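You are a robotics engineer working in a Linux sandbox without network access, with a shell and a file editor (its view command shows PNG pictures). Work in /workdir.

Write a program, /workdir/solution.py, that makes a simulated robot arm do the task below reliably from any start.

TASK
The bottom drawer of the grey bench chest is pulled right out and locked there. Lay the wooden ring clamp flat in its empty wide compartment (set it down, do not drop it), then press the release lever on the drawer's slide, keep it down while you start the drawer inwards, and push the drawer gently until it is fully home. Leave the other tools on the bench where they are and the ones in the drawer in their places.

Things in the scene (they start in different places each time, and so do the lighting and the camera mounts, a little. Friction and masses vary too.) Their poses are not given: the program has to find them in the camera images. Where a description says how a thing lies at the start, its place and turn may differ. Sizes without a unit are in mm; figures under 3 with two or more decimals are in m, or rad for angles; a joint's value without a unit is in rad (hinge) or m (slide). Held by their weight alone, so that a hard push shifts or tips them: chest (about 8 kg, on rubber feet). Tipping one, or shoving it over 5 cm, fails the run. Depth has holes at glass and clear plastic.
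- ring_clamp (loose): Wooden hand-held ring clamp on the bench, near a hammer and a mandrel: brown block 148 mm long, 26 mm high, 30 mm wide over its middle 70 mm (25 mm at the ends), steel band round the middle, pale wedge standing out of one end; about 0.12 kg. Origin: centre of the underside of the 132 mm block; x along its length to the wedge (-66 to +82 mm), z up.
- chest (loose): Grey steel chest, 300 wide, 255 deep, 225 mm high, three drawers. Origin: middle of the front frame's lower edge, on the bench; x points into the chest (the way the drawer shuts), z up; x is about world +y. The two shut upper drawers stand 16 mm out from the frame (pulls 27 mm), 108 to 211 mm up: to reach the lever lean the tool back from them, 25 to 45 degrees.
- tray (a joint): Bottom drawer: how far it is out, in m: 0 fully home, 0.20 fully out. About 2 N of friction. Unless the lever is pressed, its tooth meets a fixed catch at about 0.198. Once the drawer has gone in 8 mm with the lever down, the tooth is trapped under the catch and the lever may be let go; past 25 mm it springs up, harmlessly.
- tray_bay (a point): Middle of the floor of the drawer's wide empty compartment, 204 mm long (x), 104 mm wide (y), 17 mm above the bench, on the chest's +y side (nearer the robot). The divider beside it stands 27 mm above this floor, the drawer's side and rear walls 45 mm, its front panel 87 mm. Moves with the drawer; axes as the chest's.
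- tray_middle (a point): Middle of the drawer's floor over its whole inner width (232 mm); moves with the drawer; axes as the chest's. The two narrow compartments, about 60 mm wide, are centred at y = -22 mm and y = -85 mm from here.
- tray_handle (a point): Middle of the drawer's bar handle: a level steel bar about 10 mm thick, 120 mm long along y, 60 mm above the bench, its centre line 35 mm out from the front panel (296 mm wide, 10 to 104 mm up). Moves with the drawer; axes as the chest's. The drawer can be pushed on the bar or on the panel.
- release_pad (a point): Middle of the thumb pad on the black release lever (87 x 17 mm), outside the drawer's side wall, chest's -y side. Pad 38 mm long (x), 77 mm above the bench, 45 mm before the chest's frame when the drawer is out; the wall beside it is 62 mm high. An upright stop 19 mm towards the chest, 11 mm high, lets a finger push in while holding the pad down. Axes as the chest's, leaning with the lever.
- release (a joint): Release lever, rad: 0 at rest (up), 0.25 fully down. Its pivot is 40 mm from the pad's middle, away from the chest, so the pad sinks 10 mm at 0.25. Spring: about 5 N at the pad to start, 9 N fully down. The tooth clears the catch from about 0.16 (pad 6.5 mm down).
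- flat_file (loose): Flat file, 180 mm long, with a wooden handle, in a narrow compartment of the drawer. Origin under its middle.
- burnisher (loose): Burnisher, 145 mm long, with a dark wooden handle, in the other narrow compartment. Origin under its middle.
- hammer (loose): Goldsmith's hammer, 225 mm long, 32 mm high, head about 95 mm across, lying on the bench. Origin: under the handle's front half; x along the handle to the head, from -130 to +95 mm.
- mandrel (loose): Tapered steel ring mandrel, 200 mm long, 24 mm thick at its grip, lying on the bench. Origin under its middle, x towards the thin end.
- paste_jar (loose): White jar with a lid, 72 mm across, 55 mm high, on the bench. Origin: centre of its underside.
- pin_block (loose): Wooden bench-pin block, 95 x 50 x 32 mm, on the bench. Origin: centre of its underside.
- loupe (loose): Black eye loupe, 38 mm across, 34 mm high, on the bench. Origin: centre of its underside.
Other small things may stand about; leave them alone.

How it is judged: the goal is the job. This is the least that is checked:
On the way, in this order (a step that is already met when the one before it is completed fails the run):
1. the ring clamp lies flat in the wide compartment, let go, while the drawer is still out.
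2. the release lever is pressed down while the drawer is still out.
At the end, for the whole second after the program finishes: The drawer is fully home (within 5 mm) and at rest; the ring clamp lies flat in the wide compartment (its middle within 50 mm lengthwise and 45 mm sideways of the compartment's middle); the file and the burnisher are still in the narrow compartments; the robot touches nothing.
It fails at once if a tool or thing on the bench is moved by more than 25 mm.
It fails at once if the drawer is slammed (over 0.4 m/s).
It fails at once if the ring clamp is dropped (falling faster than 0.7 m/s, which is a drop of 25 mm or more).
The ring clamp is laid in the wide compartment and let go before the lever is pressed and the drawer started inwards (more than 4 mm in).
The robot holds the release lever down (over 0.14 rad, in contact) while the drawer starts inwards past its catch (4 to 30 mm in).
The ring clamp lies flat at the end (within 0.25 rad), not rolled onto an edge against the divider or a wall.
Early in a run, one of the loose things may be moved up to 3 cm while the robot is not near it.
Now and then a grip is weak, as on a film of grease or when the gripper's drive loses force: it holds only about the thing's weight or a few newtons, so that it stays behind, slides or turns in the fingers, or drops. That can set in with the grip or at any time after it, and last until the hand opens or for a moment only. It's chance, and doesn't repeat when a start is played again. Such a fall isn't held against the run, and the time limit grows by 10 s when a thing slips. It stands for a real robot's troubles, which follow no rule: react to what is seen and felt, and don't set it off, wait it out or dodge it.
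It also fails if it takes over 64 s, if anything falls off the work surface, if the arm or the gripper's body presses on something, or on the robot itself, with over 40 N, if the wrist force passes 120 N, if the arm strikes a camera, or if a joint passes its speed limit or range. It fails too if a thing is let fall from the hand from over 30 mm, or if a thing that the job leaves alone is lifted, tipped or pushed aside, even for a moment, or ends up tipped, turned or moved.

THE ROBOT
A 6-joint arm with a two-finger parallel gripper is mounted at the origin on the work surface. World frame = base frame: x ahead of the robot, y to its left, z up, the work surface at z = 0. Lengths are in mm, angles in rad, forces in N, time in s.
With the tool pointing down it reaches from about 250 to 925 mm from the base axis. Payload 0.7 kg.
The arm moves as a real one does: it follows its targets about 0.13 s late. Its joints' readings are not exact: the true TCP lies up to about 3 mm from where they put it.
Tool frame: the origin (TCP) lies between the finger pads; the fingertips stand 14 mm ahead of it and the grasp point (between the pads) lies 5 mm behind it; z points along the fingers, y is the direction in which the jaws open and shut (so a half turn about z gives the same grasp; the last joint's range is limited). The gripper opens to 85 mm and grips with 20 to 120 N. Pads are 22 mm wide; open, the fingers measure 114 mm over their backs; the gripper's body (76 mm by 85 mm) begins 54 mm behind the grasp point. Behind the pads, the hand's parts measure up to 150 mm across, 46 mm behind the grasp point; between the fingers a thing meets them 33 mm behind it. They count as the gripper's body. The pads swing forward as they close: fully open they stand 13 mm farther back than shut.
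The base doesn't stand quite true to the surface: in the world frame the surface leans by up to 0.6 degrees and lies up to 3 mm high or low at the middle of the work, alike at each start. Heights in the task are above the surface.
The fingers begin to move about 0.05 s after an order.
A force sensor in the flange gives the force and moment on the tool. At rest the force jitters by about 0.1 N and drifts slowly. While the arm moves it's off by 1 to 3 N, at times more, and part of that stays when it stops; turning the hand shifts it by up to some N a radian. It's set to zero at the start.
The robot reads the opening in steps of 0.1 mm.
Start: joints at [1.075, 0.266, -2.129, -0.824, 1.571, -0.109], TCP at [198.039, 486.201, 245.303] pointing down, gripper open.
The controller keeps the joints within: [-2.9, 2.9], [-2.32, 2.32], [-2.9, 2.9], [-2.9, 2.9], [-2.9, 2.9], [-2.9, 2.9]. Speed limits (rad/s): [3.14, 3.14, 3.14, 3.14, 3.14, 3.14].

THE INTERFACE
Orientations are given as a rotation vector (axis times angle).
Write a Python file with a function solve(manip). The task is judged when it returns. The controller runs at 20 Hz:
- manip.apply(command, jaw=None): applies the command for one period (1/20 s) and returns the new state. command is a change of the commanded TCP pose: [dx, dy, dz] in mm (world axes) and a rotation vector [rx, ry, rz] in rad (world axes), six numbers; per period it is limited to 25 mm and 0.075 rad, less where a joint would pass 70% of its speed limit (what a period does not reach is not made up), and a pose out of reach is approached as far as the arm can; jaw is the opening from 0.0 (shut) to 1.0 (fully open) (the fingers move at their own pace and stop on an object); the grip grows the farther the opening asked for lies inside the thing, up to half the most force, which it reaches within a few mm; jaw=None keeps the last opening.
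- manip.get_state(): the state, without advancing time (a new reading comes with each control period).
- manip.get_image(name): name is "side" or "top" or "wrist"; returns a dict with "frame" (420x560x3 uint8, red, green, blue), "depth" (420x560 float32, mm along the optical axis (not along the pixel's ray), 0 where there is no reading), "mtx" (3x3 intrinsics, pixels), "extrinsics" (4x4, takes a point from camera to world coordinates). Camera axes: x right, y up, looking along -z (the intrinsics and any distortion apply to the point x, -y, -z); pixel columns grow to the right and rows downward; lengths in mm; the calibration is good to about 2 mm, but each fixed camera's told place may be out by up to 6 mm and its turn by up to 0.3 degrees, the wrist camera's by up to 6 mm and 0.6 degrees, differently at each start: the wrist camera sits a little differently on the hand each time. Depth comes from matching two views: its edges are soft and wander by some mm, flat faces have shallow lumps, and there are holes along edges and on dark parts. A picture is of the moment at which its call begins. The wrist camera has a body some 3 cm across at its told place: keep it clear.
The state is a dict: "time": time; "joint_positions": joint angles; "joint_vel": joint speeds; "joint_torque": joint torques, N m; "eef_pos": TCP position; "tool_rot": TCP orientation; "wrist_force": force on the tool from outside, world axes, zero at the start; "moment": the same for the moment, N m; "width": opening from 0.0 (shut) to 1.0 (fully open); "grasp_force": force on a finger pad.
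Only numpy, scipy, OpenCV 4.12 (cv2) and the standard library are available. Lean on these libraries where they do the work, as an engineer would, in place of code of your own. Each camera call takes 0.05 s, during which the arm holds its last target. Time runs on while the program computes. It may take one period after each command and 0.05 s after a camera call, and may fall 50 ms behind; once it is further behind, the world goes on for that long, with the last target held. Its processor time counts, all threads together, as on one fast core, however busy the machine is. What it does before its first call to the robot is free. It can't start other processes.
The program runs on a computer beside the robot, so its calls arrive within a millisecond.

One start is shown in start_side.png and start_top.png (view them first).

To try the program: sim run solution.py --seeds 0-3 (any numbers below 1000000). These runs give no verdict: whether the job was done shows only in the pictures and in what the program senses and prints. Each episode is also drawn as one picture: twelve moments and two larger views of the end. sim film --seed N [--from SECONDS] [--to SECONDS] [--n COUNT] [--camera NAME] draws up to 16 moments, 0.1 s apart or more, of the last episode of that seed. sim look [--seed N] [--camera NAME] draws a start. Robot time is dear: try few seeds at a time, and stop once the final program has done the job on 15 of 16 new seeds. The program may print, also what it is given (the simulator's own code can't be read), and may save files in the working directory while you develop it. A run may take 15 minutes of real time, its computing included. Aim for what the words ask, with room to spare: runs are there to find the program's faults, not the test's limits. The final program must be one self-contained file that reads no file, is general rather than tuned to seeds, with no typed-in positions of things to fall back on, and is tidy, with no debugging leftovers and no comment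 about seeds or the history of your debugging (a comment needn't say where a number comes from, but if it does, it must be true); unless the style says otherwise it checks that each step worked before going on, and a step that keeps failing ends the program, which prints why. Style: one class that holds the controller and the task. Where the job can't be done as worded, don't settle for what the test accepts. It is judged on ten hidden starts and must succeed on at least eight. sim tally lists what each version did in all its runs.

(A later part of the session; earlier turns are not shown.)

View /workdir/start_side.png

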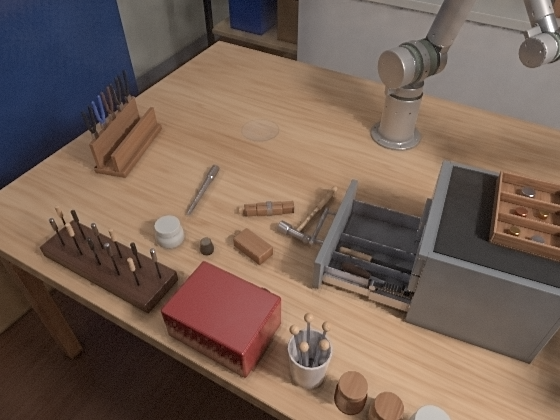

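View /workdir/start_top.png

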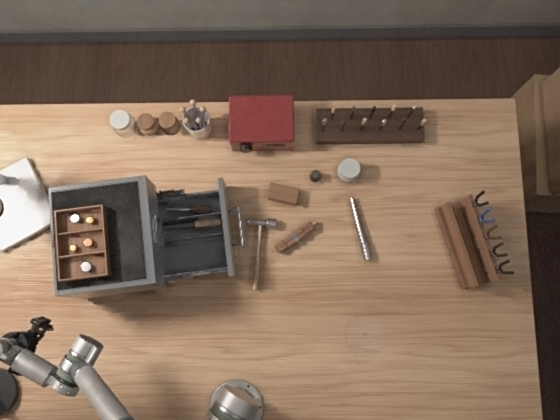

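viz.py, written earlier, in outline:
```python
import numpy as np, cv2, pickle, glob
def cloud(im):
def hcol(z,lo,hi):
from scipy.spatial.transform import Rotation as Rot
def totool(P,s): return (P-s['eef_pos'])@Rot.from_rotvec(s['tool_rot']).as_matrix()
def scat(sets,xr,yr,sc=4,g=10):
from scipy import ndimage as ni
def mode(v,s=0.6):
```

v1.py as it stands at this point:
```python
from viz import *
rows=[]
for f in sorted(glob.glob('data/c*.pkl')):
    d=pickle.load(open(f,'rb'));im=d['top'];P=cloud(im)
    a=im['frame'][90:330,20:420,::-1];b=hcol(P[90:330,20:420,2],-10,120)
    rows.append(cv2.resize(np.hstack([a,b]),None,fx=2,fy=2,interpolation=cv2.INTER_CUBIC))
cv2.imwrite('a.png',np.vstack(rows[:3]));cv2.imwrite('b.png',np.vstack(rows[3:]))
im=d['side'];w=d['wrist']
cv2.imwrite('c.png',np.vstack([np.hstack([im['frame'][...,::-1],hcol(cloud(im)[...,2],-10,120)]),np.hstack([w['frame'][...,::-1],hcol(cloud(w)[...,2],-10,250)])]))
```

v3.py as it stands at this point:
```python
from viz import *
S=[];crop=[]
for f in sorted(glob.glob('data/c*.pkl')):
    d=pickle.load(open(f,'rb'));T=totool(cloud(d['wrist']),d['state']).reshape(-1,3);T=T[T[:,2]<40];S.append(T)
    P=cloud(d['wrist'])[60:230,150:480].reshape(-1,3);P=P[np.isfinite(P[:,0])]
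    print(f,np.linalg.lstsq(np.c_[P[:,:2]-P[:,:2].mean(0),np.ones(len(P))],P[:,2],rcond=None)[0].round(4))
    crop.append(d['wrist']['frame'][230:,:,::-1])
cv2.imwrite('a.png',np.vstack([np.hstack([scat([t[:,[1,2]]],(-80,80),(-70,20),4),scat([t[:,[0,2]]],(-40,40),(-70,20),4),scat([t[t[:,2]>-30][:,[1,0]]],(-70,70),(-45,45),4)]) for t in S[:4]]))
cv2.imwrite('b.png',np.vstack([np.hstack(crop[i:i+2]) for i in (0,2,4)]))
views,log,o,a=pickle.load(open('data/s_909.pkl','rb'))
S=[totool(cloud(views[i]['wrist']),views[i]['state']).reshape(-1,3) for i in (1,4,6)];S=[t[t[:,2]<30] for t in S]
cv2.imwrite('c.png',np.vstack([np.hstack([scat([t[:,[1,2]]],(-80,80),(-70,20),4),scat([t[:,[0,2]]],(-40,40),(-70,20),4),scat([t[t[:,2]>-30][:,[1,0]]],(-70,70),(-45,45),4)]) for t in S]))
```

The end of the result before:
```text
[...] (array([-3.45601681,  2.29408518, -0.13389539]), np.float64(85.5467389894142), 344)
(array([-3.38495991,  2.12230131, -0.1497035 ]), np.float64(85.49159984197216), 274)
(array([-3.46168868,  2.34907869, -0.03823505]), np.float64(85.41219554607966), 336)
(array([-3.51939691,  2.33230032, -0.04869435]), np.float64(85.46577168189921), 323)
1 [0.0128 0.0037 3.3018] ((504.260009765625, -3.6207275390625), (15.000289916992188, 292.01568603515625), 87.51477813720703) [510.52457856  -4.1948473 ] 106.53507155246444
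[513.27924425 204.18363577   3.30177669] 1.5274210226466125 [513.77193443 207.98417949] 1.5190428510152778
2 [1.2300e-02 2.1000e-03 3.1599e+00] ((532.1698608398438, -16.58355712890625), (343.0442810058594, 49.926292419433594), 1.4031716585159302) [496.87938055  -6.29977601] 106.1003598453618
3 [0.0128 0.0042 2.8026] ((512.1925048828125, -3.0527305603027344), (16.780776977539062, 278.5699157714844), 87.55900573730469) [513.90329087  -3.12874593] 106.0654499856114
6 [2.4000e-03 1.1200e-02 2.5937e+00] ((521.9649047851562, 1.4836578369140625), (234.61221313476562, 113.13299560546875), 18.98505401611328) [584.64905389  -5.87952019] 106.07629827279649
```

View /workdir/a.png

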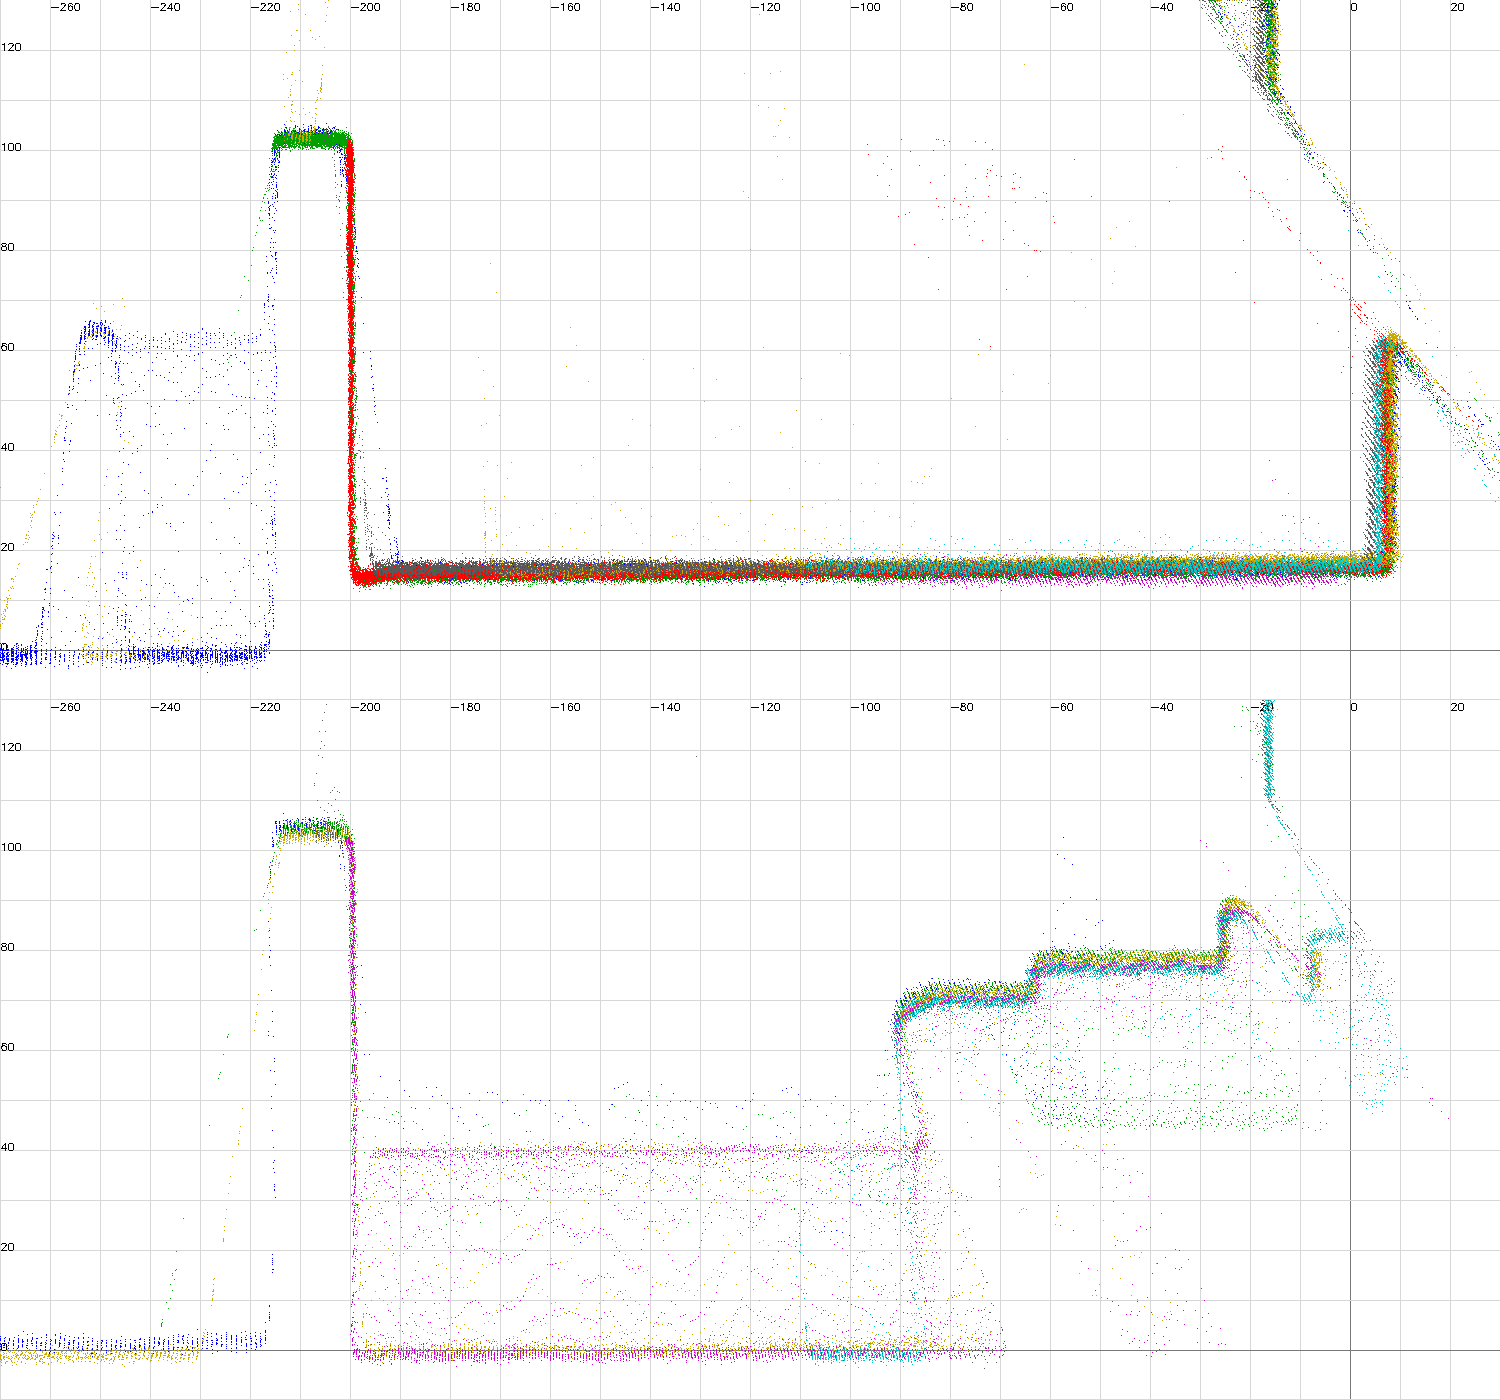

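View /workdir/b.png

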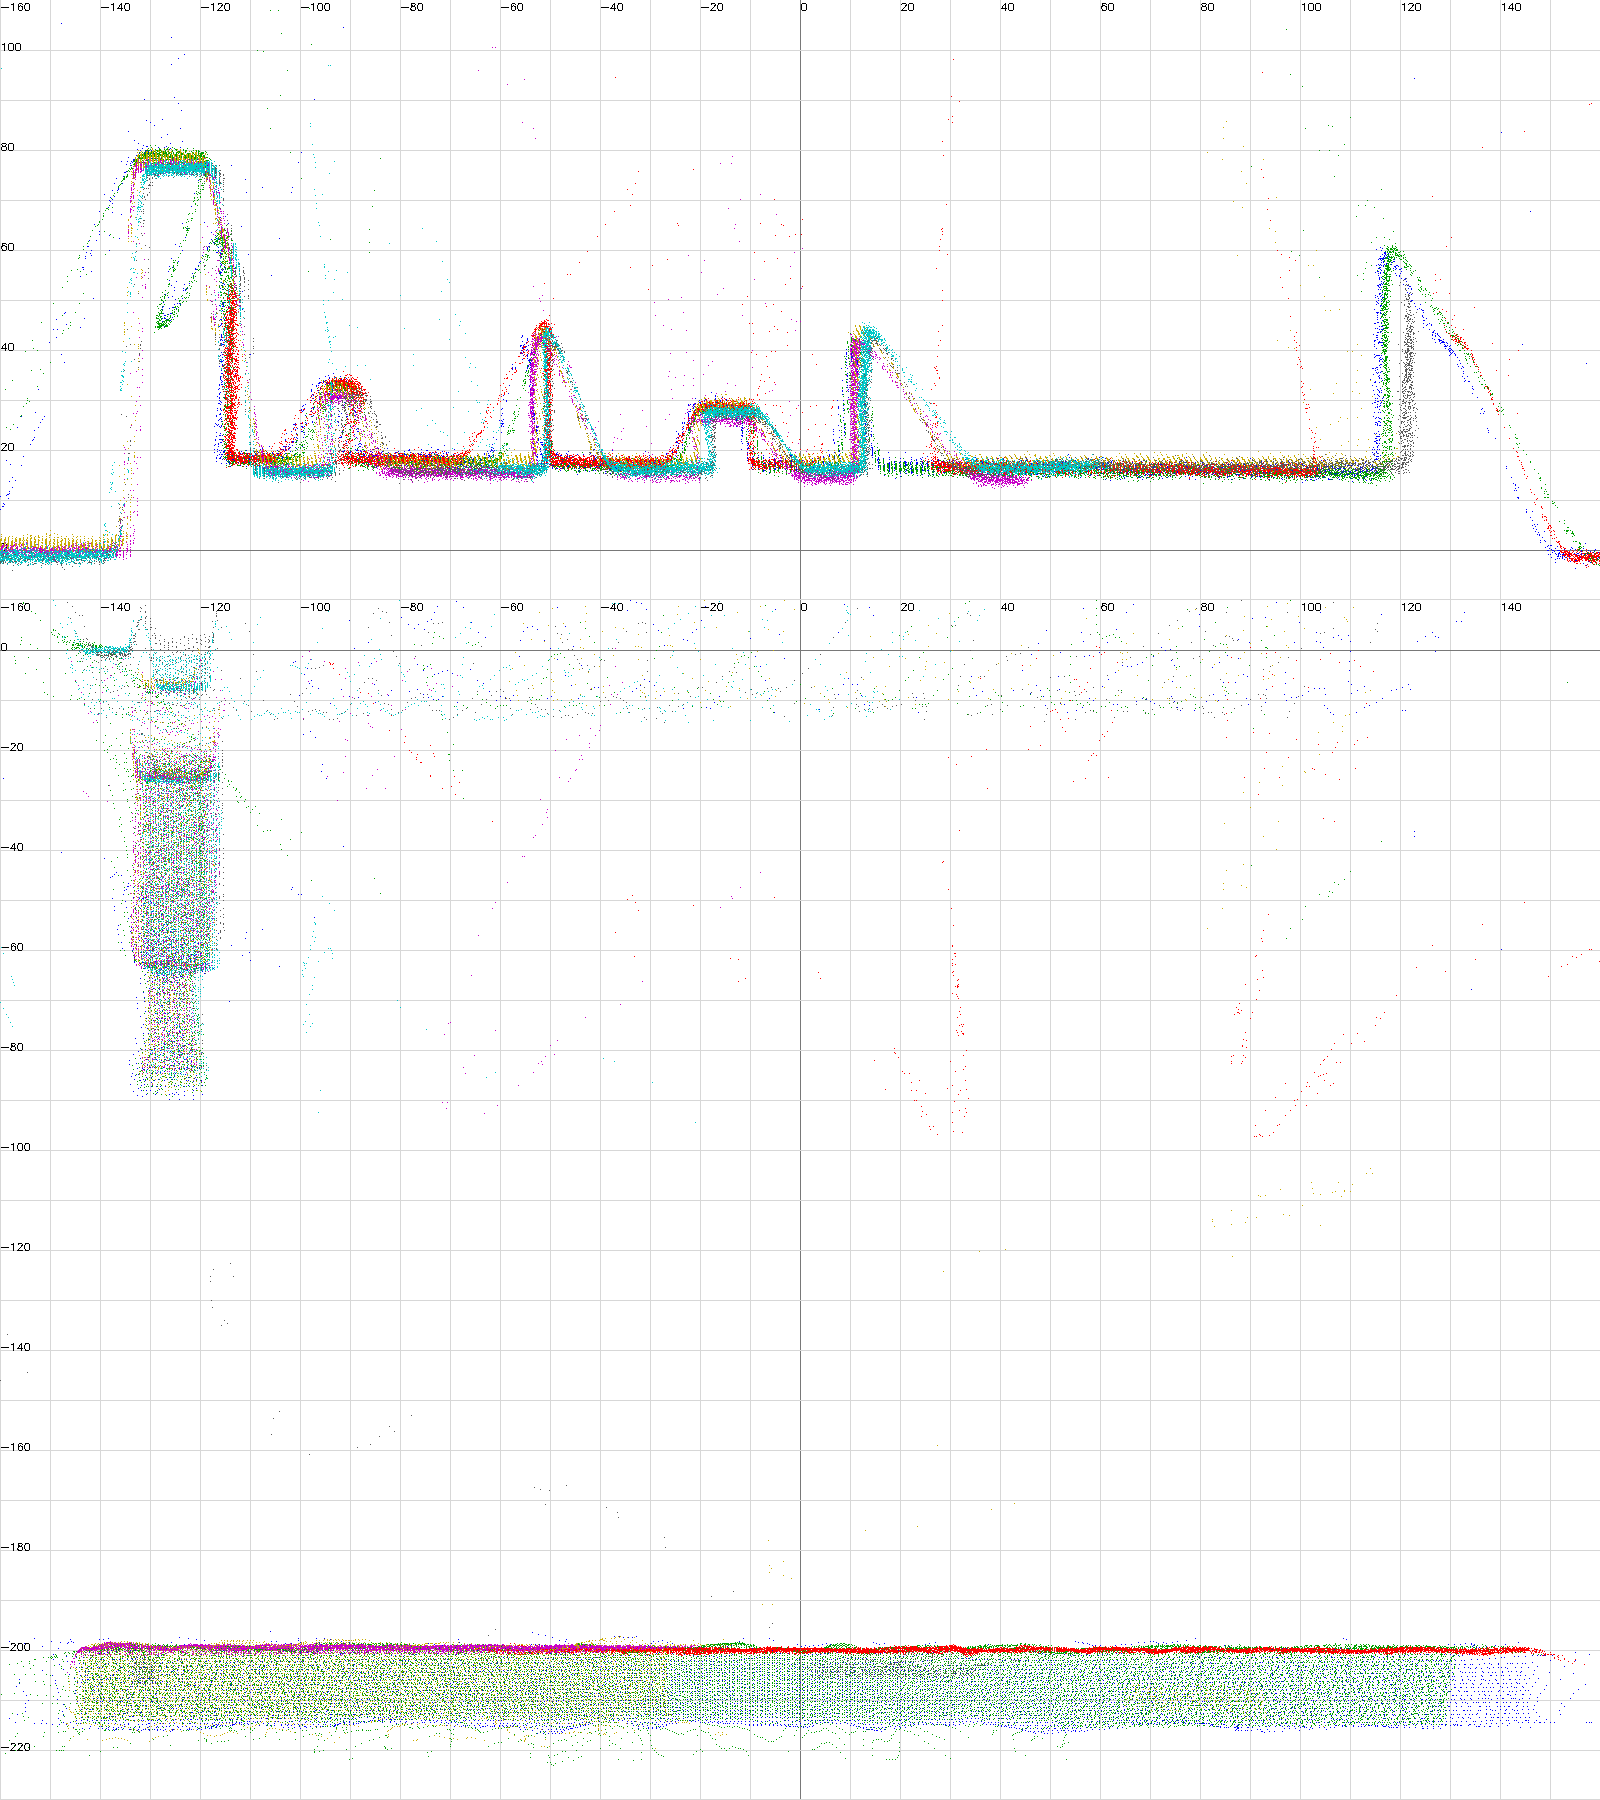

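```bash
cd /workdir; time sim look --seed 10 --camera top; for s in $(seq 11 39); do sim look --seed $s --camera top >/dev/null; done; ls pics | head -40; sim tally
```

```text
picture: /workdir/pics/look_1.png
film_7_0.png
look_1.png
look_10.png
look_11.png
look_12.png
look_13.png
look_14.png
look_15.png
look_16.png
look_17.png
look_18.png
look_19.png
look_2.png
look_20.png
look_21.png
look_22.png
look_23.png
look_24.png
look_25.png
look_26.png
look_27.png
look_28.png
look_29.png
look_3.png
look_30.png
look_4.png
look_5.png
look_6.png
look_7.png
look_8.png
look_9.png
version 1, cap.py: 6 runs, on seeds 0-5; peak wrist force 0 N, highest fall 0 mm, largest shift of a thing to be left alone 0 mm
version 2, sur.py: 1 runs, on seeds 0; peak wrist force 2 N, highest fall 0 mm, largest shift of a thing to be left alone 0 mm
The program as it stands hasn't run.

real	0m6.580s
user	0m0.062s
sys	0m0.019s
```

```bash
cd /workdir; python3 -c "
import cv2,numpy as np
I=[cv2.imread('pics/look_%d.png'%i) for i in range(1,31)];print(I[0].shape)
I=[cv2.resize(cv2.resize(i,(560,420))[100:330,130:420],None,fx=1.15,fy=1.15,interpolation=cv2.INTER_CUBIC) for i in I]
cv2.imwrite('a.png',np.vstack([np.hstack(I[k:k+5]) for k in range(0,30,5)]))"
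```

View /workdir/a.png

```text
(420, 560, 3)
```

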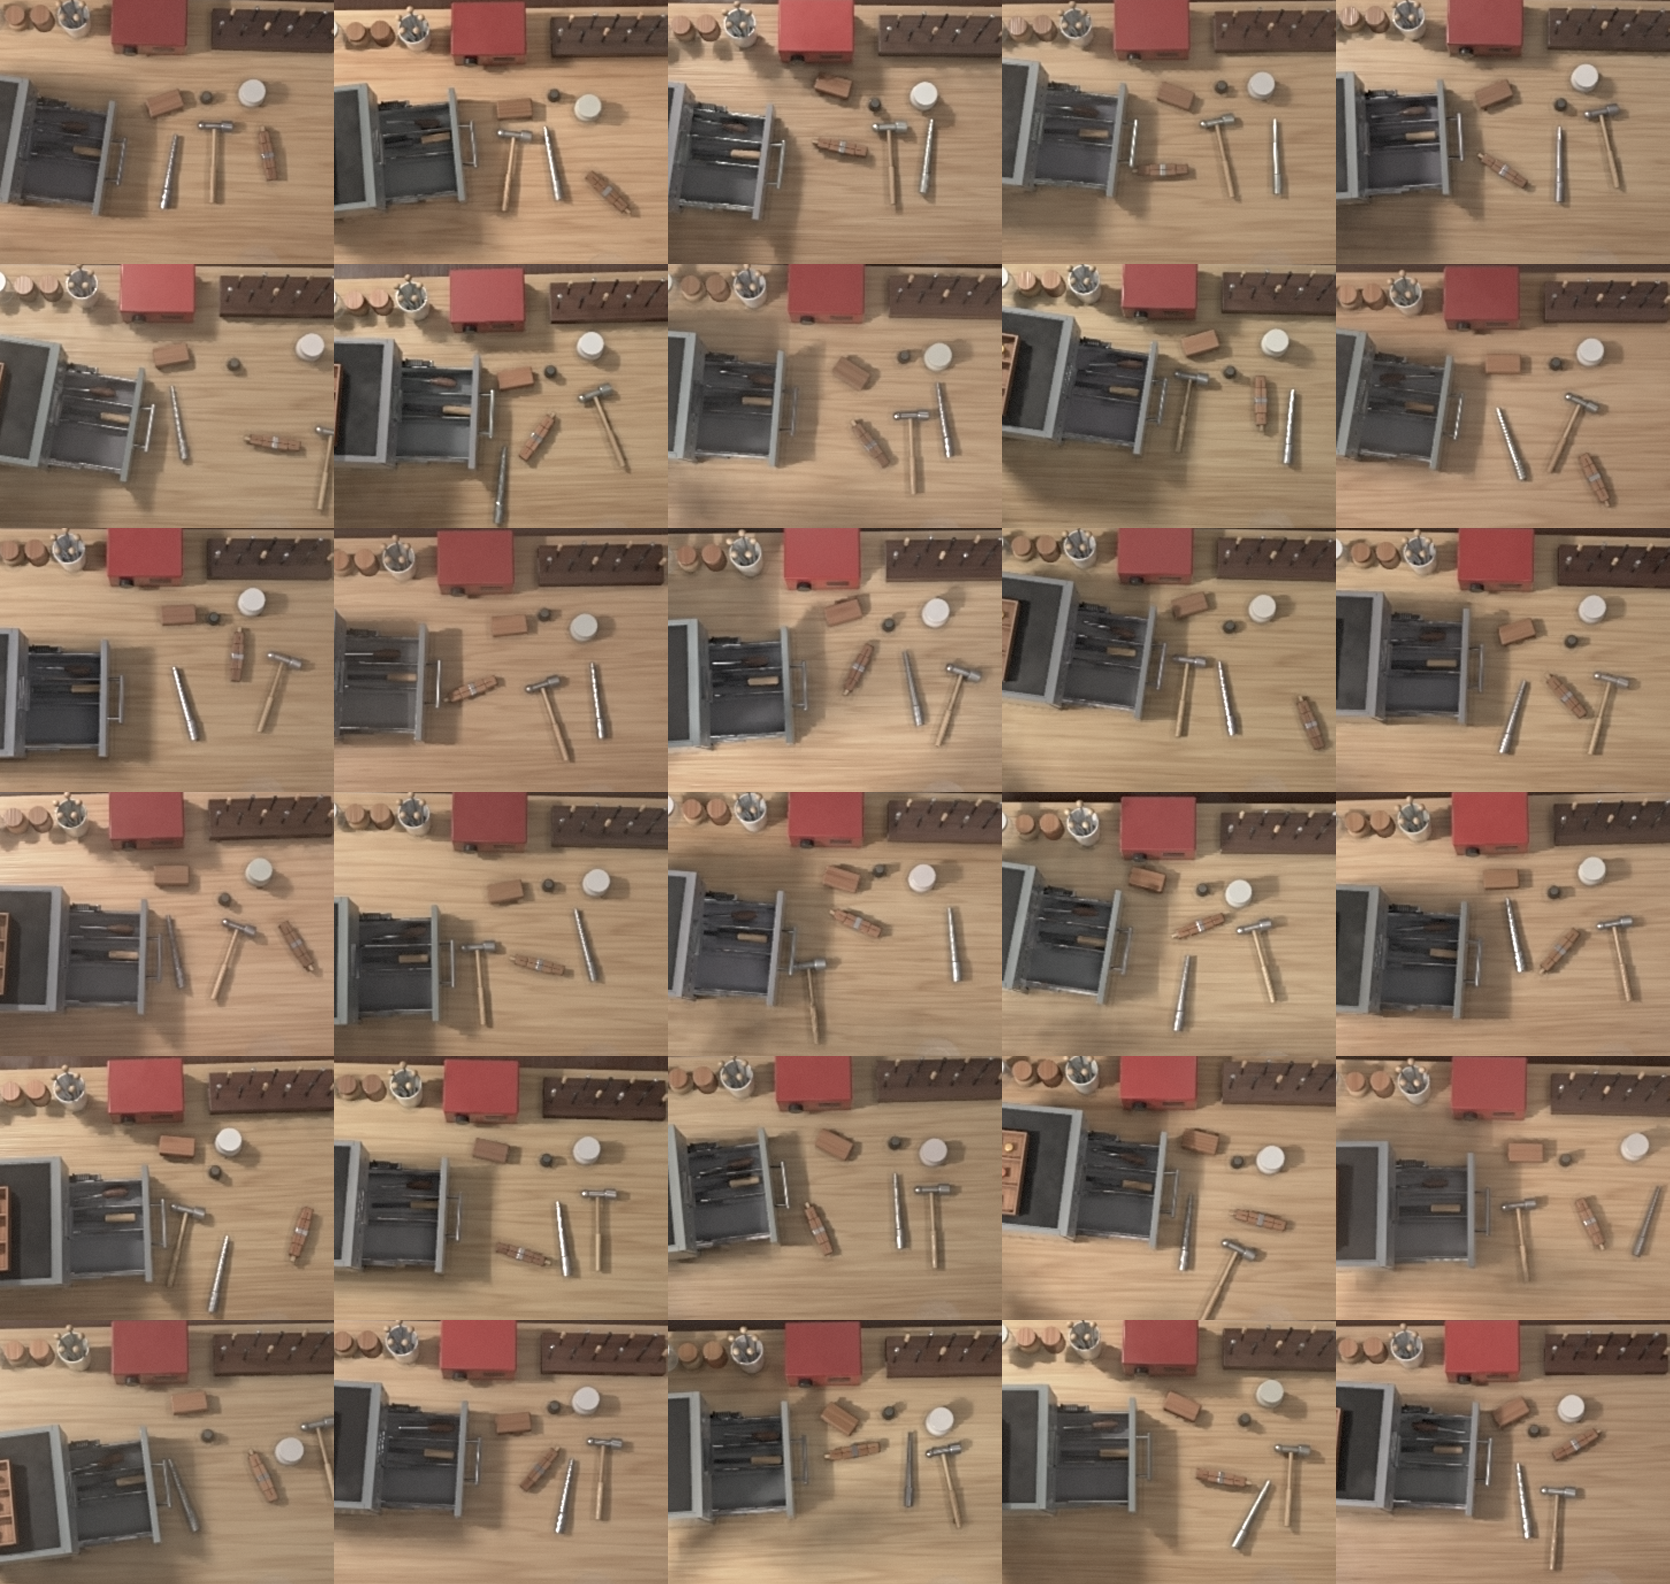

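```bash
cd /workdir; cat > solution.py <<'E'
"""Lay the ring clamp in the chest's open drawer, release the drawer and push it home.

Lengths are in mm, angles in rad, forces in N. The chest frame has its origin at the middle of
the front frame's lower edge, x into the chest and z up. A hand pose is six numbers: the TCP in
the world, then heading, lean and roll. The heading is that of the tool's x axis, which is the
side that carries the wrist camera.
"""
from itertools import product
from types import SimpleNamespace

import cv2
import numpy as np
from scipy import ndimage
from scipy.spatial.transform import Rotation

PERIOD = 0.05
UP = np.array([0.0, 0.0, 1.0])

# Hand, in the tool frame.
FULL_OPENING = 85.0
TIP_Z = 14.0                    # fingertips, jaws shut
PAD_HALF_WIDTH = 11.0
OPEN_PAD_REAR_Z = -36.5         # rear end of the pads, jaws fully open
GRIP_OPENING = 12.0             # well inside the clamp, for the full grip
HOLDING_OPENINGS = (21.0, 37.0)

# Ring clamp.
CLAMP_LENGTH, CLAMP_WIDTH, CLAMP_HEIGHT, CLAMP_REACH = 132.0, 30.0, 26.0, 82.0
GRASP_DEPTH = 8.0               # TCP below the clamp's top face

# Chest, in its own frame with the drawer right out.
CHEST_DEPTH, CHEST_WIDTH, CHEST_HEIGHT = 255.0, 300.0, 225.0
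TRAVEL = 200.0
FRONTS_X, PULLS_X = -16.0, -27.0
PANEL_X, PANEL_THICKNESS, PANEL_WIDTH, PANEL_TOP = -216.0, 16.0, 296.0, 104.0
BAR_X, BAR_HALF_LENGTH, BAR_TOP = -256.0, 60.0, 65.0
BAY = np.array([-97.0, 64.0, 17.0])
PAD = np.array([-45.0, -126.5, 77.0])
PAD_TO_STOP, PAD_TO_PIVOT = 19.0, 40.0

# Choices.
CARRY_HEIGHT = 155.0            # TCP, with the clamp clear of the drawer's panel
LOOK_HEIGHT = 210.0
LEAN = np.pi / 4
PRESS_ARM = 30.0                # fingertip from the lever's pivot
PRESS_FORCE = 19.0
RELEASE_STROKE = 31.0
PUSH_HEIGHT = 90.0
HOME_FORCE = 9.0
BUMP_FORCE = 30.0


class DrawerTask:
    """The arm's controller and the task. A step that keeps failing raises RuntimeError."""

    def __init__(self, manip):
        self.manip = manip
        self.state = manip.get_state()
        self.target = self.measured_pose()
        self.opening = FULL_OPENING
        self.camera_shift = np.zeros(3)
        self.chest_origin = None
        self.chest_yaw = None

    def run(self):
        self.calibrate_wrist_camera()
        self.find_chest()
        self.stow_clamp()
        self.shut_drawer()

    def say(self, text):
        print(f"{self.state['time']:5.1f} s  {text}")

    # ------------------------------------------------------------------ frames

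    @staticmethod
    def rotation(pose):
        heading, lean, roll = pose[3:]
        return Rotation.from_euler("ZYX", [heading, -lean, np.pi + roll])

    @staticmethod
    def wrap(angle, period=2 * np.pi):
        return (angle + period / 2) % period - period / 2

    def pose_from(self, position, rotation):
        heading, pitch, roll = rotation.as_euler("ZYX")
        return np.r_[position, heading, -pitch, self.wrap(roll - np.pi)]

    def measured_pose(self):
        return self.pose_from(self.state["eef_pos"], Rotation.from_rotvec(self.state["tool_rot"]))

    def chest_axes(self):
        return Rotation.from_euler("z", self.chest_yaw).as_matrix()

    def to_world(self, points):
        return np.asarray(points) @ self.chest_axes().T + self.chest_origin

    def to_chest(self, points):
        return (points - self.chest_origin) @ self.chest_axes()

    def upright(self, x, y, z):
        """Pose at a point of the chest frame: tool down, camera on the side away from the chest."""
        return np.r_[self.to_world([x, y, z]), self.chest_yaw - np.pi, 0.0, 0.0]

    def leaning(self, x, y, z, edge=0):
        """Pose leaning back from the chest, camera on top, with the middle (edge 0), the upper
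        edge (1) or the lower edge (-1) of the shut fingertips at a point of the chest frame."""
        pose = np.r_[self.to_world([x, y, z]), self.chest_yaw, LEAN, 0.0]
        pose[:3] -= self.rotation(pose).apply([edge * PAD_HALF_WIDTH, 0.0, TIP_Z])
        return pose

    # ------------------------------------------------------------------ motion

    def step(self, pose):
        """Command a pose for one period."""
        turn = (self.rotation(pose) * self.rotation(self.target).inv()).as_rotvec()
        command = np.r_[pose[:3] - self.target[:3], turn]
        self.state = self.manip.apply(command, self.opening / FULL_OPENING)
        self.target = np.array(pose)

    def shift(self, offset):
        self.step(self.target + np.r_[offset, 0.0, 0.0, 0.0])

    def wait(self, seconds):
        for _ in range(round(seconds / PERIOD)):
            self.step(self.target)

    def settle(self):
        """Wait until the arm has caught up with its target."""
        self.wait(0.15)
        for _ in range(10):
            if np.abs(self.state["joint_vel"]).max() < 0.015:
                break
            self.step(self.target)

    def force(self):
        return np.array(self.state["wrist_force"])

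    def width(self):
        return self.state["width"] * FULL_OPENING

    def holding(self):
        return HOLDING_OPENINGS[0] < self.width() < HOLDING_OPENINGS[1]

    def move(self, *poses, speed=380.0, until=None, settle=True):
        """Move through the poses with rounded corners. Returns False if until() cut it short."""
        path = [self.target]
        for pose in poses:
            change = pose - path[-1]
            seconds = max(np.linalg.norm(change[:3]) / speed, np.linalg.norm(change[3:]) / 1.35)
            path.extend(np.linspace(path[-1], pose, int(seconds / PERIOD) + 2)[1:])
        window = np.hanning(9)[1:-1]
        path = np.pad(np.array(path), ((3, 3), (0, 0)), mode="edge")
        path = ndimage.convolve1d(path, window / window.sum(), axis=0, mode="nearest")
        recent = [self.force()]
        for pose in path[1:]:
            self.step(pose)
            recent = recent[-10:] + [self.force()]
            if np.linalg.norm(recent[-1] - recent[0]) > BUMP_FORCE:
                self.back_off()
                raise RuntimeError("the hand ran into something")
            if until is not None and until():
                self.settle()
                return False
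        if settle:
            self.settle()
        return True

    def back_off(self):
        """Take back the part of the command that the arm has not yet followed."""
        self.shift(np.clip(self.state["eef_pos"] - self.target[:3], -14.0, 14.0))

    def feel(self, direction, distance, speed, limit, rest):
        """Go along a direction until the resistance, over the force at rest, passes the limit.
        Returns whether it did."""
        count = max(1, int(np.ceil(distance / (speed * PERIOD))))
        for stride in [distance / count] * count + [0.0] * 3:
            self.shift(direction * stride)
            if (rest - self.force()) @ direction > limit:
                self.back_off()
                return True
        return False

    def above(self, pose, height):
        """The pose, raised if need be to a height over the bench."""
        raised = np.array(pose)
        raised[2] = max(pose[2], self.chest_origin[2] + height)
        return raised

    def set_jaws(self, opening):
        """Order an opening and wait until the fingers stop."""
        self.opening = opening
        self.wait(0.15)
        for _ in range(30):
            before = self.width()
            self.wait(0.1)
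            if abs(self.width() - before) < 0.25:
                break

    # ------------------------------------------------------------------ cameras

    @staticmethod
    def back_project(image):
        """World point of each pixel, NaN where there is no depth."""
        depth = np.where(image["depth"] > 0, image["depth"], np.nan)
        mtx, extrinsics = image["mtx"], image["extrinsics"]
        rows, cols = np.indices(depth.shape)
        rays = np.dstack([(cols - mtx[0, 2]) / mtx[0, 0], (mtx[1, 2] - rows) / mtx[1, 1],
                          -np.ones(depth.shape)])
        return (rays * depth[..., None]) @ extrinsics[:3, :3].T + extrinsics[:3, 3]

    @staticmethod
    def commonest(values, blur=0.6):
        """The value round which the samples cluster most densely."""
        edges = np.arange(values.min() - 2, values.max() + 2, 0.1)
        counts = np.histogram(values, edges)[0].astype(float)
        return edges[np.argmax(ndimage.gaussian_filter1d(counts, blur / 0.1))] + 0.05

    @staticmethod
    def within(points, low, high):
        return np.all((points > low) & (points < high), axis=-1)

    @staticmethod
    def redness(frame):
        """How much redder than blue each pixel is: wood scores high, steel about zero."""
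        colour = frame.astype(np.float32)
        return (colour[..., 0] - colour[..., 2]) / (colour.sum(axis=-1) + 15)

    def calibrate_wrist_camera(self):
        """Find the error in the wrist camera's told place from where it sees the open pads."""
        tool = Rotation.from_rotvec(self.state["tool_rot"]).as_matrix()
        for _ in range(3):
            points = (self.back_project(self.manip.get_image("wrist")) - self.state["eef_pos"]) @ tool
            points = points[self.within(points, [-25, -62, -48], [25, 62, -8])]
            pads = points[points[:, 2] > -27]
            sides = pads[pads[:, 1] < 0, 1], pads[pads[:, 1] > 0, 1]
            if min(map(len, sides)) < 200:
                continue
            left, right = map(self.commonest, sides)
            y = (left + right) / 2
            inward = np.abs(points[:, 1] - y) - (right - left) / 2
            edge = points[(inward > 1) & (inward < 4.5)]
            x = self.commonest(edge[edge[:, 2] > -27, 0])
            rear = edge[self.within(edge, [x - 7, -62, -46], [x - 1.5, 62, -27])]
            if len(rear) < 30 or abs(right - left - FULL_OPENING) > 3:
                continue
            self.camera_shift = np.array([PAD_HALF_WIDTH - x, -y,
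                                          OPEN_PAD_REAR_Z - self.commonest(rear[:, 2])])
            if np.abs(self.camera_shift).max() < 10:
                return
        raise RuntimeError("the wrist camera does not see the finger pads where they should be")

    def look(self):
        """Wrist picture as world points and redness, without the hand and the soft depth edges."""
        image = dict(self.manip.get_image("wrist"))
        tool = Rotation.from_rotvec(self.state["tool_rot"]).as_matrix()
        depth = cv2.medianBlur(np.ascontiguousarray(image["depth"], np.float32), 5)
        image["depth"] = depth
        points = self.back_project(image) + tool @ self.camera_shift
        in_tool = (points - self.state["eef_pos"]) @ tool
        hand = self.within(in_tool, [-40, -85, -130], [40, 85, TIP_Z + 4])
        hand = cv2.dilate(np.uint8(hand), np.ones((9, 9))) > 0
        jump = cv2.morphologyEx(depth, cv2.MORPH_GRADIENT, np.ones((3, 3)))
        points[hand | (jump > 0.03 * depth)] = np.nan
        return SimpleNamespace(points=points, redness=self.redness(image["frame"]))

    def look_from_top(self):
        """Top picture with its world points, their heights over the bench and the bench's plane."""
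        image = self.manip.get_image("top")
        points = self.back_project(image)
        low = points[::4, ::4]
        low = low[(np.abs(low[..., 2]) < 30) & (np.hypot(low[..., 0], low[..., 1]) < 925)]
        terms = np.c_[low[:, :2], np.ones(len(low))]
        plane = np.array([0.0, 0.0, np.median(low[:, 2])])
        for band in (15, 8, 5):
            near = np.abs(terms @ plane - low[:, 2]) < band
            plane = np.linalg.lstsq(terms[near], low[near, 2], rcond=None)[0]
        heights = points[..., 2] - points[..., :2] @ plane[:2] - plane[2]
        return SimpleNamespace(image=image, points=points, heights=heights, plane=plane)

    # ------------------------------------------------------------------ finding the chest

    def find_chest(self):
        """Locate the chest from the top camera, then precisely from above its drawer."""
        for _ in range(3):
            top = self.look_from_top()
            if self.fit_chest_top(top):
                break
        else:
            raise RuntimeError("the chest is not in the top picture")
        self.guesses = self.clamp_guesses(top)
        over_chest = CHEST_HEIGHT + 115
        survey = self.upright(-165, 0, 290)
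        beside = (self.target + self.above(survey, over_chest)) / 2
        self.move(self.above(self.target + 0.1 * (survey - self.target), over_chest),
                  self.above(beside, over_chest), survey)
        for _ in range(3):
            if self.fit_panel(self.look()):
                self.say(f"chest at {self.chest_origin.round(1)}, yaw {self.chest_yaw:.3f}")
                return
            self.move(self.target + np.r_[self.chest_axes() @ [-15, 0, 25], 0, 0, 0])
        raise RuntimeError("the drawer's front panel is not where the top camera puts it")

    def fit_chest_top(self, top):
        """Set the chest frame from the outline of the chest's top."""
        high = (top.heights > CHEST_HEIGHT - 20) & (top.heights < CHEST_HEIGHT + 65)
        labels, _ = ndimage.label(cv2.morphologyEx(np.uint8(high), cv2.MORPH_OPEN, np.ones((5, 5))))
        for label in np.argsort(-np.bincount(labels.ravel())[1:])[:4] + 1:
            centre, size, angle = cv2.minAreaRect(np.float32(top.points[labels == label][:, :2]))
            if min(size) < CHEST_DEPTH - 25 or max(size) > CHEST_WIDTH + 50:
                continue
            self.chest_yaw = np.pi / 2 + self.wrap(np.radians(angle), np.pi / 2)
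            centre = np.r_[centre, top.plane @ np.r_[centre, 1.0]]
            self.chest_origin = centre - self.chest_axes()[:, 0] * (CHEST_DEPTH + PULLS_X) / 2
            return True
        return False

    def fit_panel(self, view):
        """Correct the chest frame from the top edge of the open drawer's front panel. The
        sideways place is corrected only if both ends are in view."""
        points = self.to_chest(view.points[::2, ::2])
        points = points[self.within(points, [PANEL_X - 55, -195, PANEL_TOP - 14],
                                    [PANEL_X + 70, 195, PANEL_TOP + 14])]
        if len(points) < 200:
            return False
        height = self.commonest(points[:, 2], 1.0)
        flat = points[np.abs(points[:, 2] - height) < 3, :2]
        for band in (35, 14, 10):
            dx, dy, x0, y0 = cv2.fitLine(np.float32(flat), cv2.DIST_HUBER, 0, 0.01, 0.01).ravel()
            turn = self.wrap(np.arctan2(dy, dx) - np.pi / 2, np.pi)
            axes = Rotation.from_euler("z", turn).as_matrix()[:2, :2]
            flat = flat[np.abs((flat - [x0, y0]) @ axes[:, 0]) < band]
        low, high = np.percentile(flat @ axes, [0.5, 99.5], axis=0)
        thickness, length = high - low
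        if abs(turn) > 0.15 or abs(thickness - PANEL_THICKNESS) > 6 or length < PANEL_WIDTH / 2:
            return False
        middle = (low + high) / 2
        if abs(length - PANEL_WIDTH) > 14:
            return False
        origin = axes @ (middle - [PANEL_X + PANEL_THICKNESS / 2, 0.0])
        self.chest_origin = self.to_world(np.r_[origin, height - PANEL_TOP])
        self.chest_yaw += turn
        return True

    # ------------------------------------------------------------------ finding the clamp

    def clamp_guesses(self, top):
        """The likeliest places and directions of the clamp in a top picture, best first."""
        mtx, extrinsics = top.image["mtx"], top.image["extrinsics"]
        cell = 4.0
        xs, ys = np.meshgrid(np.arange(-800, 60, cell), np.arange(-400, 400, cell), indexing="ij")
        grid = self.to_world(np.dstack([xs, ys, np.full(xs.shape, CLAMP_HEIGHT)]))
        seen = (grid - extrinsics[:3, 3]) @ extrinsics[:3, :3]
        cols = np.float32(mtx[0, 2] - mtx[0, 0] * seen[..., 0] / seen[..., 2])
        rows = np.float32(mtx[1, 2] + mtx[1, 1] * seen[..., 1] / seen[..., 2])
        heights = np.float32(np.clip(np.nan_to_num(top.heights), -10, 50))
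        heights = cv2.remap(heights, cols, rows, cv2.INTER_LINEAR)
        steel = cv2.remap(np.float32(self.redness(top.image["frame"]) < 0.08), cols, rows, cv2.INTER_LINEAR)
        u, v = np.meshgrid(*[np.arange(-26, 27) * cell] * 2, indexing="ij")
        angles = np.arange(0, np.pi, np.pi / 18)
        costs = []
        for angle in angles:
            along = np.abs(u * np.cos(angle) + v * np.sin(angle))
            across = np.abs(v * np.cos(angle) - u * np.sin(angle))
            block = np.float32((along < CLAMP_LENGTH / 2) & (across < CLAMP_WIDTH / 2))
            support = np.float32((along < CLAMP_REACH + 8) & (across < CLAMP_WIDTH + 2))
            support /= support.sum()
            shape = cv2.GaussianBlur(block, (0, 0), 1.5) * CLAMP_HEIGHT * 0.85
            shape -= (shape * support).sum()
            spread = cv2.filter2D(heights ** 2, -1, support) - cv2.filter2D(heights, -1, support) ** 2
            misfit = spread - 2 * cv2.filter2D(heights, -1, shape * support) + (shape ** 2 * support).sum()
            costs.append(misfit + 40 * cv2.filter2D(steel, -1, block / block.sum()))
        cost, best_angle = np.min(costs, axis=0), np.argmin(costs, axis=0)
        reach = np.hypot(grid[..., 0], grid[..., 1])
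        cost[(reach < 280) | (reach > 820)] = np.inf
        guesses = []
        for _ in range(3):
            index = np.unravel_index(np.argmin(cost), cost.shape)
            guesses.append((grid[index], self.chest_yaw + angles[best_angle[index]]))
            cost[np.linalg.norm(grid - grid[index], axis=-1) < 110] = np.inf
        return guesses

    def detect_clamp(self, view):
        """The clamp's upper face in a wrist view: a flat wooden strip of its size, or None."""
        points = view.points[::2, ::2]
        normals = np.cross(*np.gradient(points, axis=(0, 1)))
        facing_up = np.abs(normals[..., 2]) > 0.7 * np.linalg.norm(normals, axis=-1)
        raised = points[..., 2] > self.chest_origin[2] + 12
        wood = cv2.blur(view.redness, (3, 3))[::2, ::2] > 0.09
        labels, count = ndimage.label(facing_up & raised & wood)
        sizes = np.bincount(labels.ravel())
        cloud = points[raised]
        best = None
        for label in np.flatnonzero(sizes[1:] > 80) + 1:
            face = self.fit_face(points[labels == label], cloud)
            if face is not None and (best is None or face.misfit < best.misfit):
                best = face
        return best

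    def fit_face(self, seed, cloud):
        """Grow a patch into the flat strip it belongs to; None unless that has the clamp's size."""
        face = seed
        for band in (3.0, 2.5, 2.5, 2.5):
            centre = face.mean(axis=0)
            axes = np.linalg.eigh(np.cov(face.T))[1][:, ::-1]
            local = (cloud - centre) @ axes
            strip = (np.abs(local[:, 2]) < band) & (np.abs(local[:, 1]) < CLAMP_WIDTH * 0.8)
            strip &= np.abs(local[:, 0]) < CLAMP_LENGTH
            bins = np.int_((local[strip, 0] + CLAMP_LENGTH) // 4)
            counts = np.bincount(bins, minlength=int(CLAMP_LENGTH / 2) + 1)
            runs, _ = ndimage.label(counts > 0.25 * counts[int(CLAMP_LENGTH / 4) - 3:][:6].max())
            own = runs[int(CLAMP_LENGTH / 4)]
            face = cloud[strip][runs[bins] == own]
            if own == 0 or len(face) < 150:
                return None
        local = (face - centre) @ axes
        low, high = np.percentile(local, [1, 99], axis=0)
        length, width, _ = high - low
        if not (CLAMP_LENGTH - 18 < length < CLAMP_LENGTH + 18 and 19 < width < CLAMP_WIDTH + 5):
            return None
        normal = axes[:, 2] * np.sign(axes[2, 2])
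        return SimpleNamespace(centre=centre + axes[:, :2] @ ((low + high) / 2)[:2], axis=axes[:, 0],
                               normal=normal, length=length, width=width,
                               misfit=abs(length - CLAMP_LENGTH) + 3 * abs(width - CLAMP_WIDTH))


def solve(manip):
    task = DrawerTask(manip)
    try:
        task.run()
    except RuntimeError as reason:
        task.say(f"stopped: {reason}")
E
cat > off.py <<'E'
from viz import *
import solution as S, time
class M:
    def __init__(s,d): s.d=d
    def get_state(s): return s.d['state']
    def get_image(s,n): return s.d[n]
def setv(t,d): t.manip.d=d;t.state=d['state']
if __name__=='__main__':
  for f in sorted(glob.glob('data/c*.pkl')):
    d=pickle.load(open(f,'rb'));t=S.DrawerTask(M(d));t.calibrate_wrist_camera();t0=time.process_time();top=t.look_from_top();t.fit_chest_top(top)
    g=t.clamp_guesses(top);print(f,t.camera_shift.round(1),t.chest_origin.round(0),round(t.chest_yaw,3),[(p[:2].round().tolist(),round(float(a),2)) for p,a in g],round(time.process_time()-t0,2))
  views,log,o,a=pickle.load(open('data/s_909.pkl','rb'))
  t=S.DrawerTask(M(views[0]));t.calibrate_wrist_camera();t.fit_chest_top(t.look_from_top())
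  for i,v in enumerate(views[1:]):
    setv(t,v);t0=time.process_time();w=t.look();t1=time.process_time();print(i+1,t.fit_panel(w),t.chest_origin.round(1),round(t.chest_yaw,4),t.detect_clamp(w),round(t1-t0,3),round(time.process_time()-t1,3))
  w=(setv(t,views[2]),t.look())[1];c=t.detect_clamp(w)
  B=np.c_[c.axis,np.cross(c.normal,c.axis),c.normal];q=(w.points.reshape(-1,3)-c.centre)@B;q=q[abs(q[:,1])<25]
  cv2.imwrite('a.png',np.vstack([scat([q[:,[0,2]]],(-100,100),(-35,10),6),scat([q[q[:,2]>-3][:,:2],q[(q[:,2]<-3)&(q[:,2]>-22)][:,:2]],(-100,100),(-30,30),6)]))
  cv2.imwrite('b.png',np.vstack([hcol((setv(t,views[i]),t.look())[1].redness,0,.3) for i in (2,3)]))
E
python3 off.py
```

View /workdir/a.png

View /workdir/b.png

```text
data/c0_445.pkl [ 2.6  3.9 -0.8] [487. 215.   1.] 1.686 [([345.0, -92.0], 3.08), ([503.0, -206.0], 3.96), ([185.0, -626.0], 1.69)] 0.32
data/c1_916.pkl [-0.2 -0.4  0.8] [521. 147.   2.] 1.58 [([434.0, -385.0], 3.33), ([566.0, -384.0], 1.58), ([477.0, -273.0], 3.15)] 0.3
data/c2_885.pkl [ 4.7 -0.7 -2.3] [582. 186.  12.] 1.437 [([489.0, -269.0], 1.61), ([535.0, -615.0], 3.01), ([394.0, -402.0], 3.18)] 0.28
data/c3_909.pkl [ 3.4 -2.2  0.3] [514. 209.   6.] 1.509 [([483.0, -170.0], 3.43), ([682.0, -451.0], 2.91), ([471.0, -302.0], 3.25)] 0.26
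data/c4_508.pkl [-0.7 -0.4 -6.6] [509. 274.   1.] 1.439 [([453.0, -53.0], 3.01), ([267.0, -210.0], 2.83), ([502.0, -354.0], 3.36)] 0.32
data/c5_380.pkl [-3.8 -1.5 -4.4] [530. 178.  -2.] 1.499 [([605.0, -225.0], 1.67), ([401.0, -390.0], 3.24), ([331.0, -185.0], 1.5)] 0.32
1 True [512.7 204.2   2.3] 1.5253 None 0.075 0.054
2 False [512.7 204.2   2.3] 1.5253 namespace(centre=array([ 487.57803668, -186.43533086,   28.13634819]), axis=array([-0.97563025, -0.21913434, -0.01121412]), normal=array([-1.13516634e-02, -6.31444242e-04,  9.99935368e-01]), length=np.float64(126.0371664146979), width=np.float64(25.854568900403613), misfit=np.float64(18.399126884091267)) 0.089 0.048
3 False [512.7 204.2   2.3] 1.5253 None 0.057 0.067
4 False [512.7 204.2   2.3] 1.5253 None 0.058 0.037
5 False [512.7 204.2   2.3] 1.5253 None 0.061 0.03
6 False [512.7 204.2   2.3] 1.5253 namespace(centre=array([ 486.28666821, -182.54414903,   26.12084203]), axis=array([-0.97618264, -0.2169126 , -0.00404818]), normal=array([-0.00480828,  0.00297651,  0.99998401]), length=np.float64(127.18524939940185), width=np.float64(27.393842324071528), misfit=np.float64(12.633223628383561)) 0.056 0.061
7 False [512.7 204.2   2.3] 1.5253 None 0.049 0.042
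8 False [512.7 204.2   2.3] 1.5253 None 0.075 0.016
9 False [512.7 204.2   2.3] 1.5253 None 0.06 0.017
10 True [507.1 201.8   1.1] 1.5381 None 0.062 0.057
```

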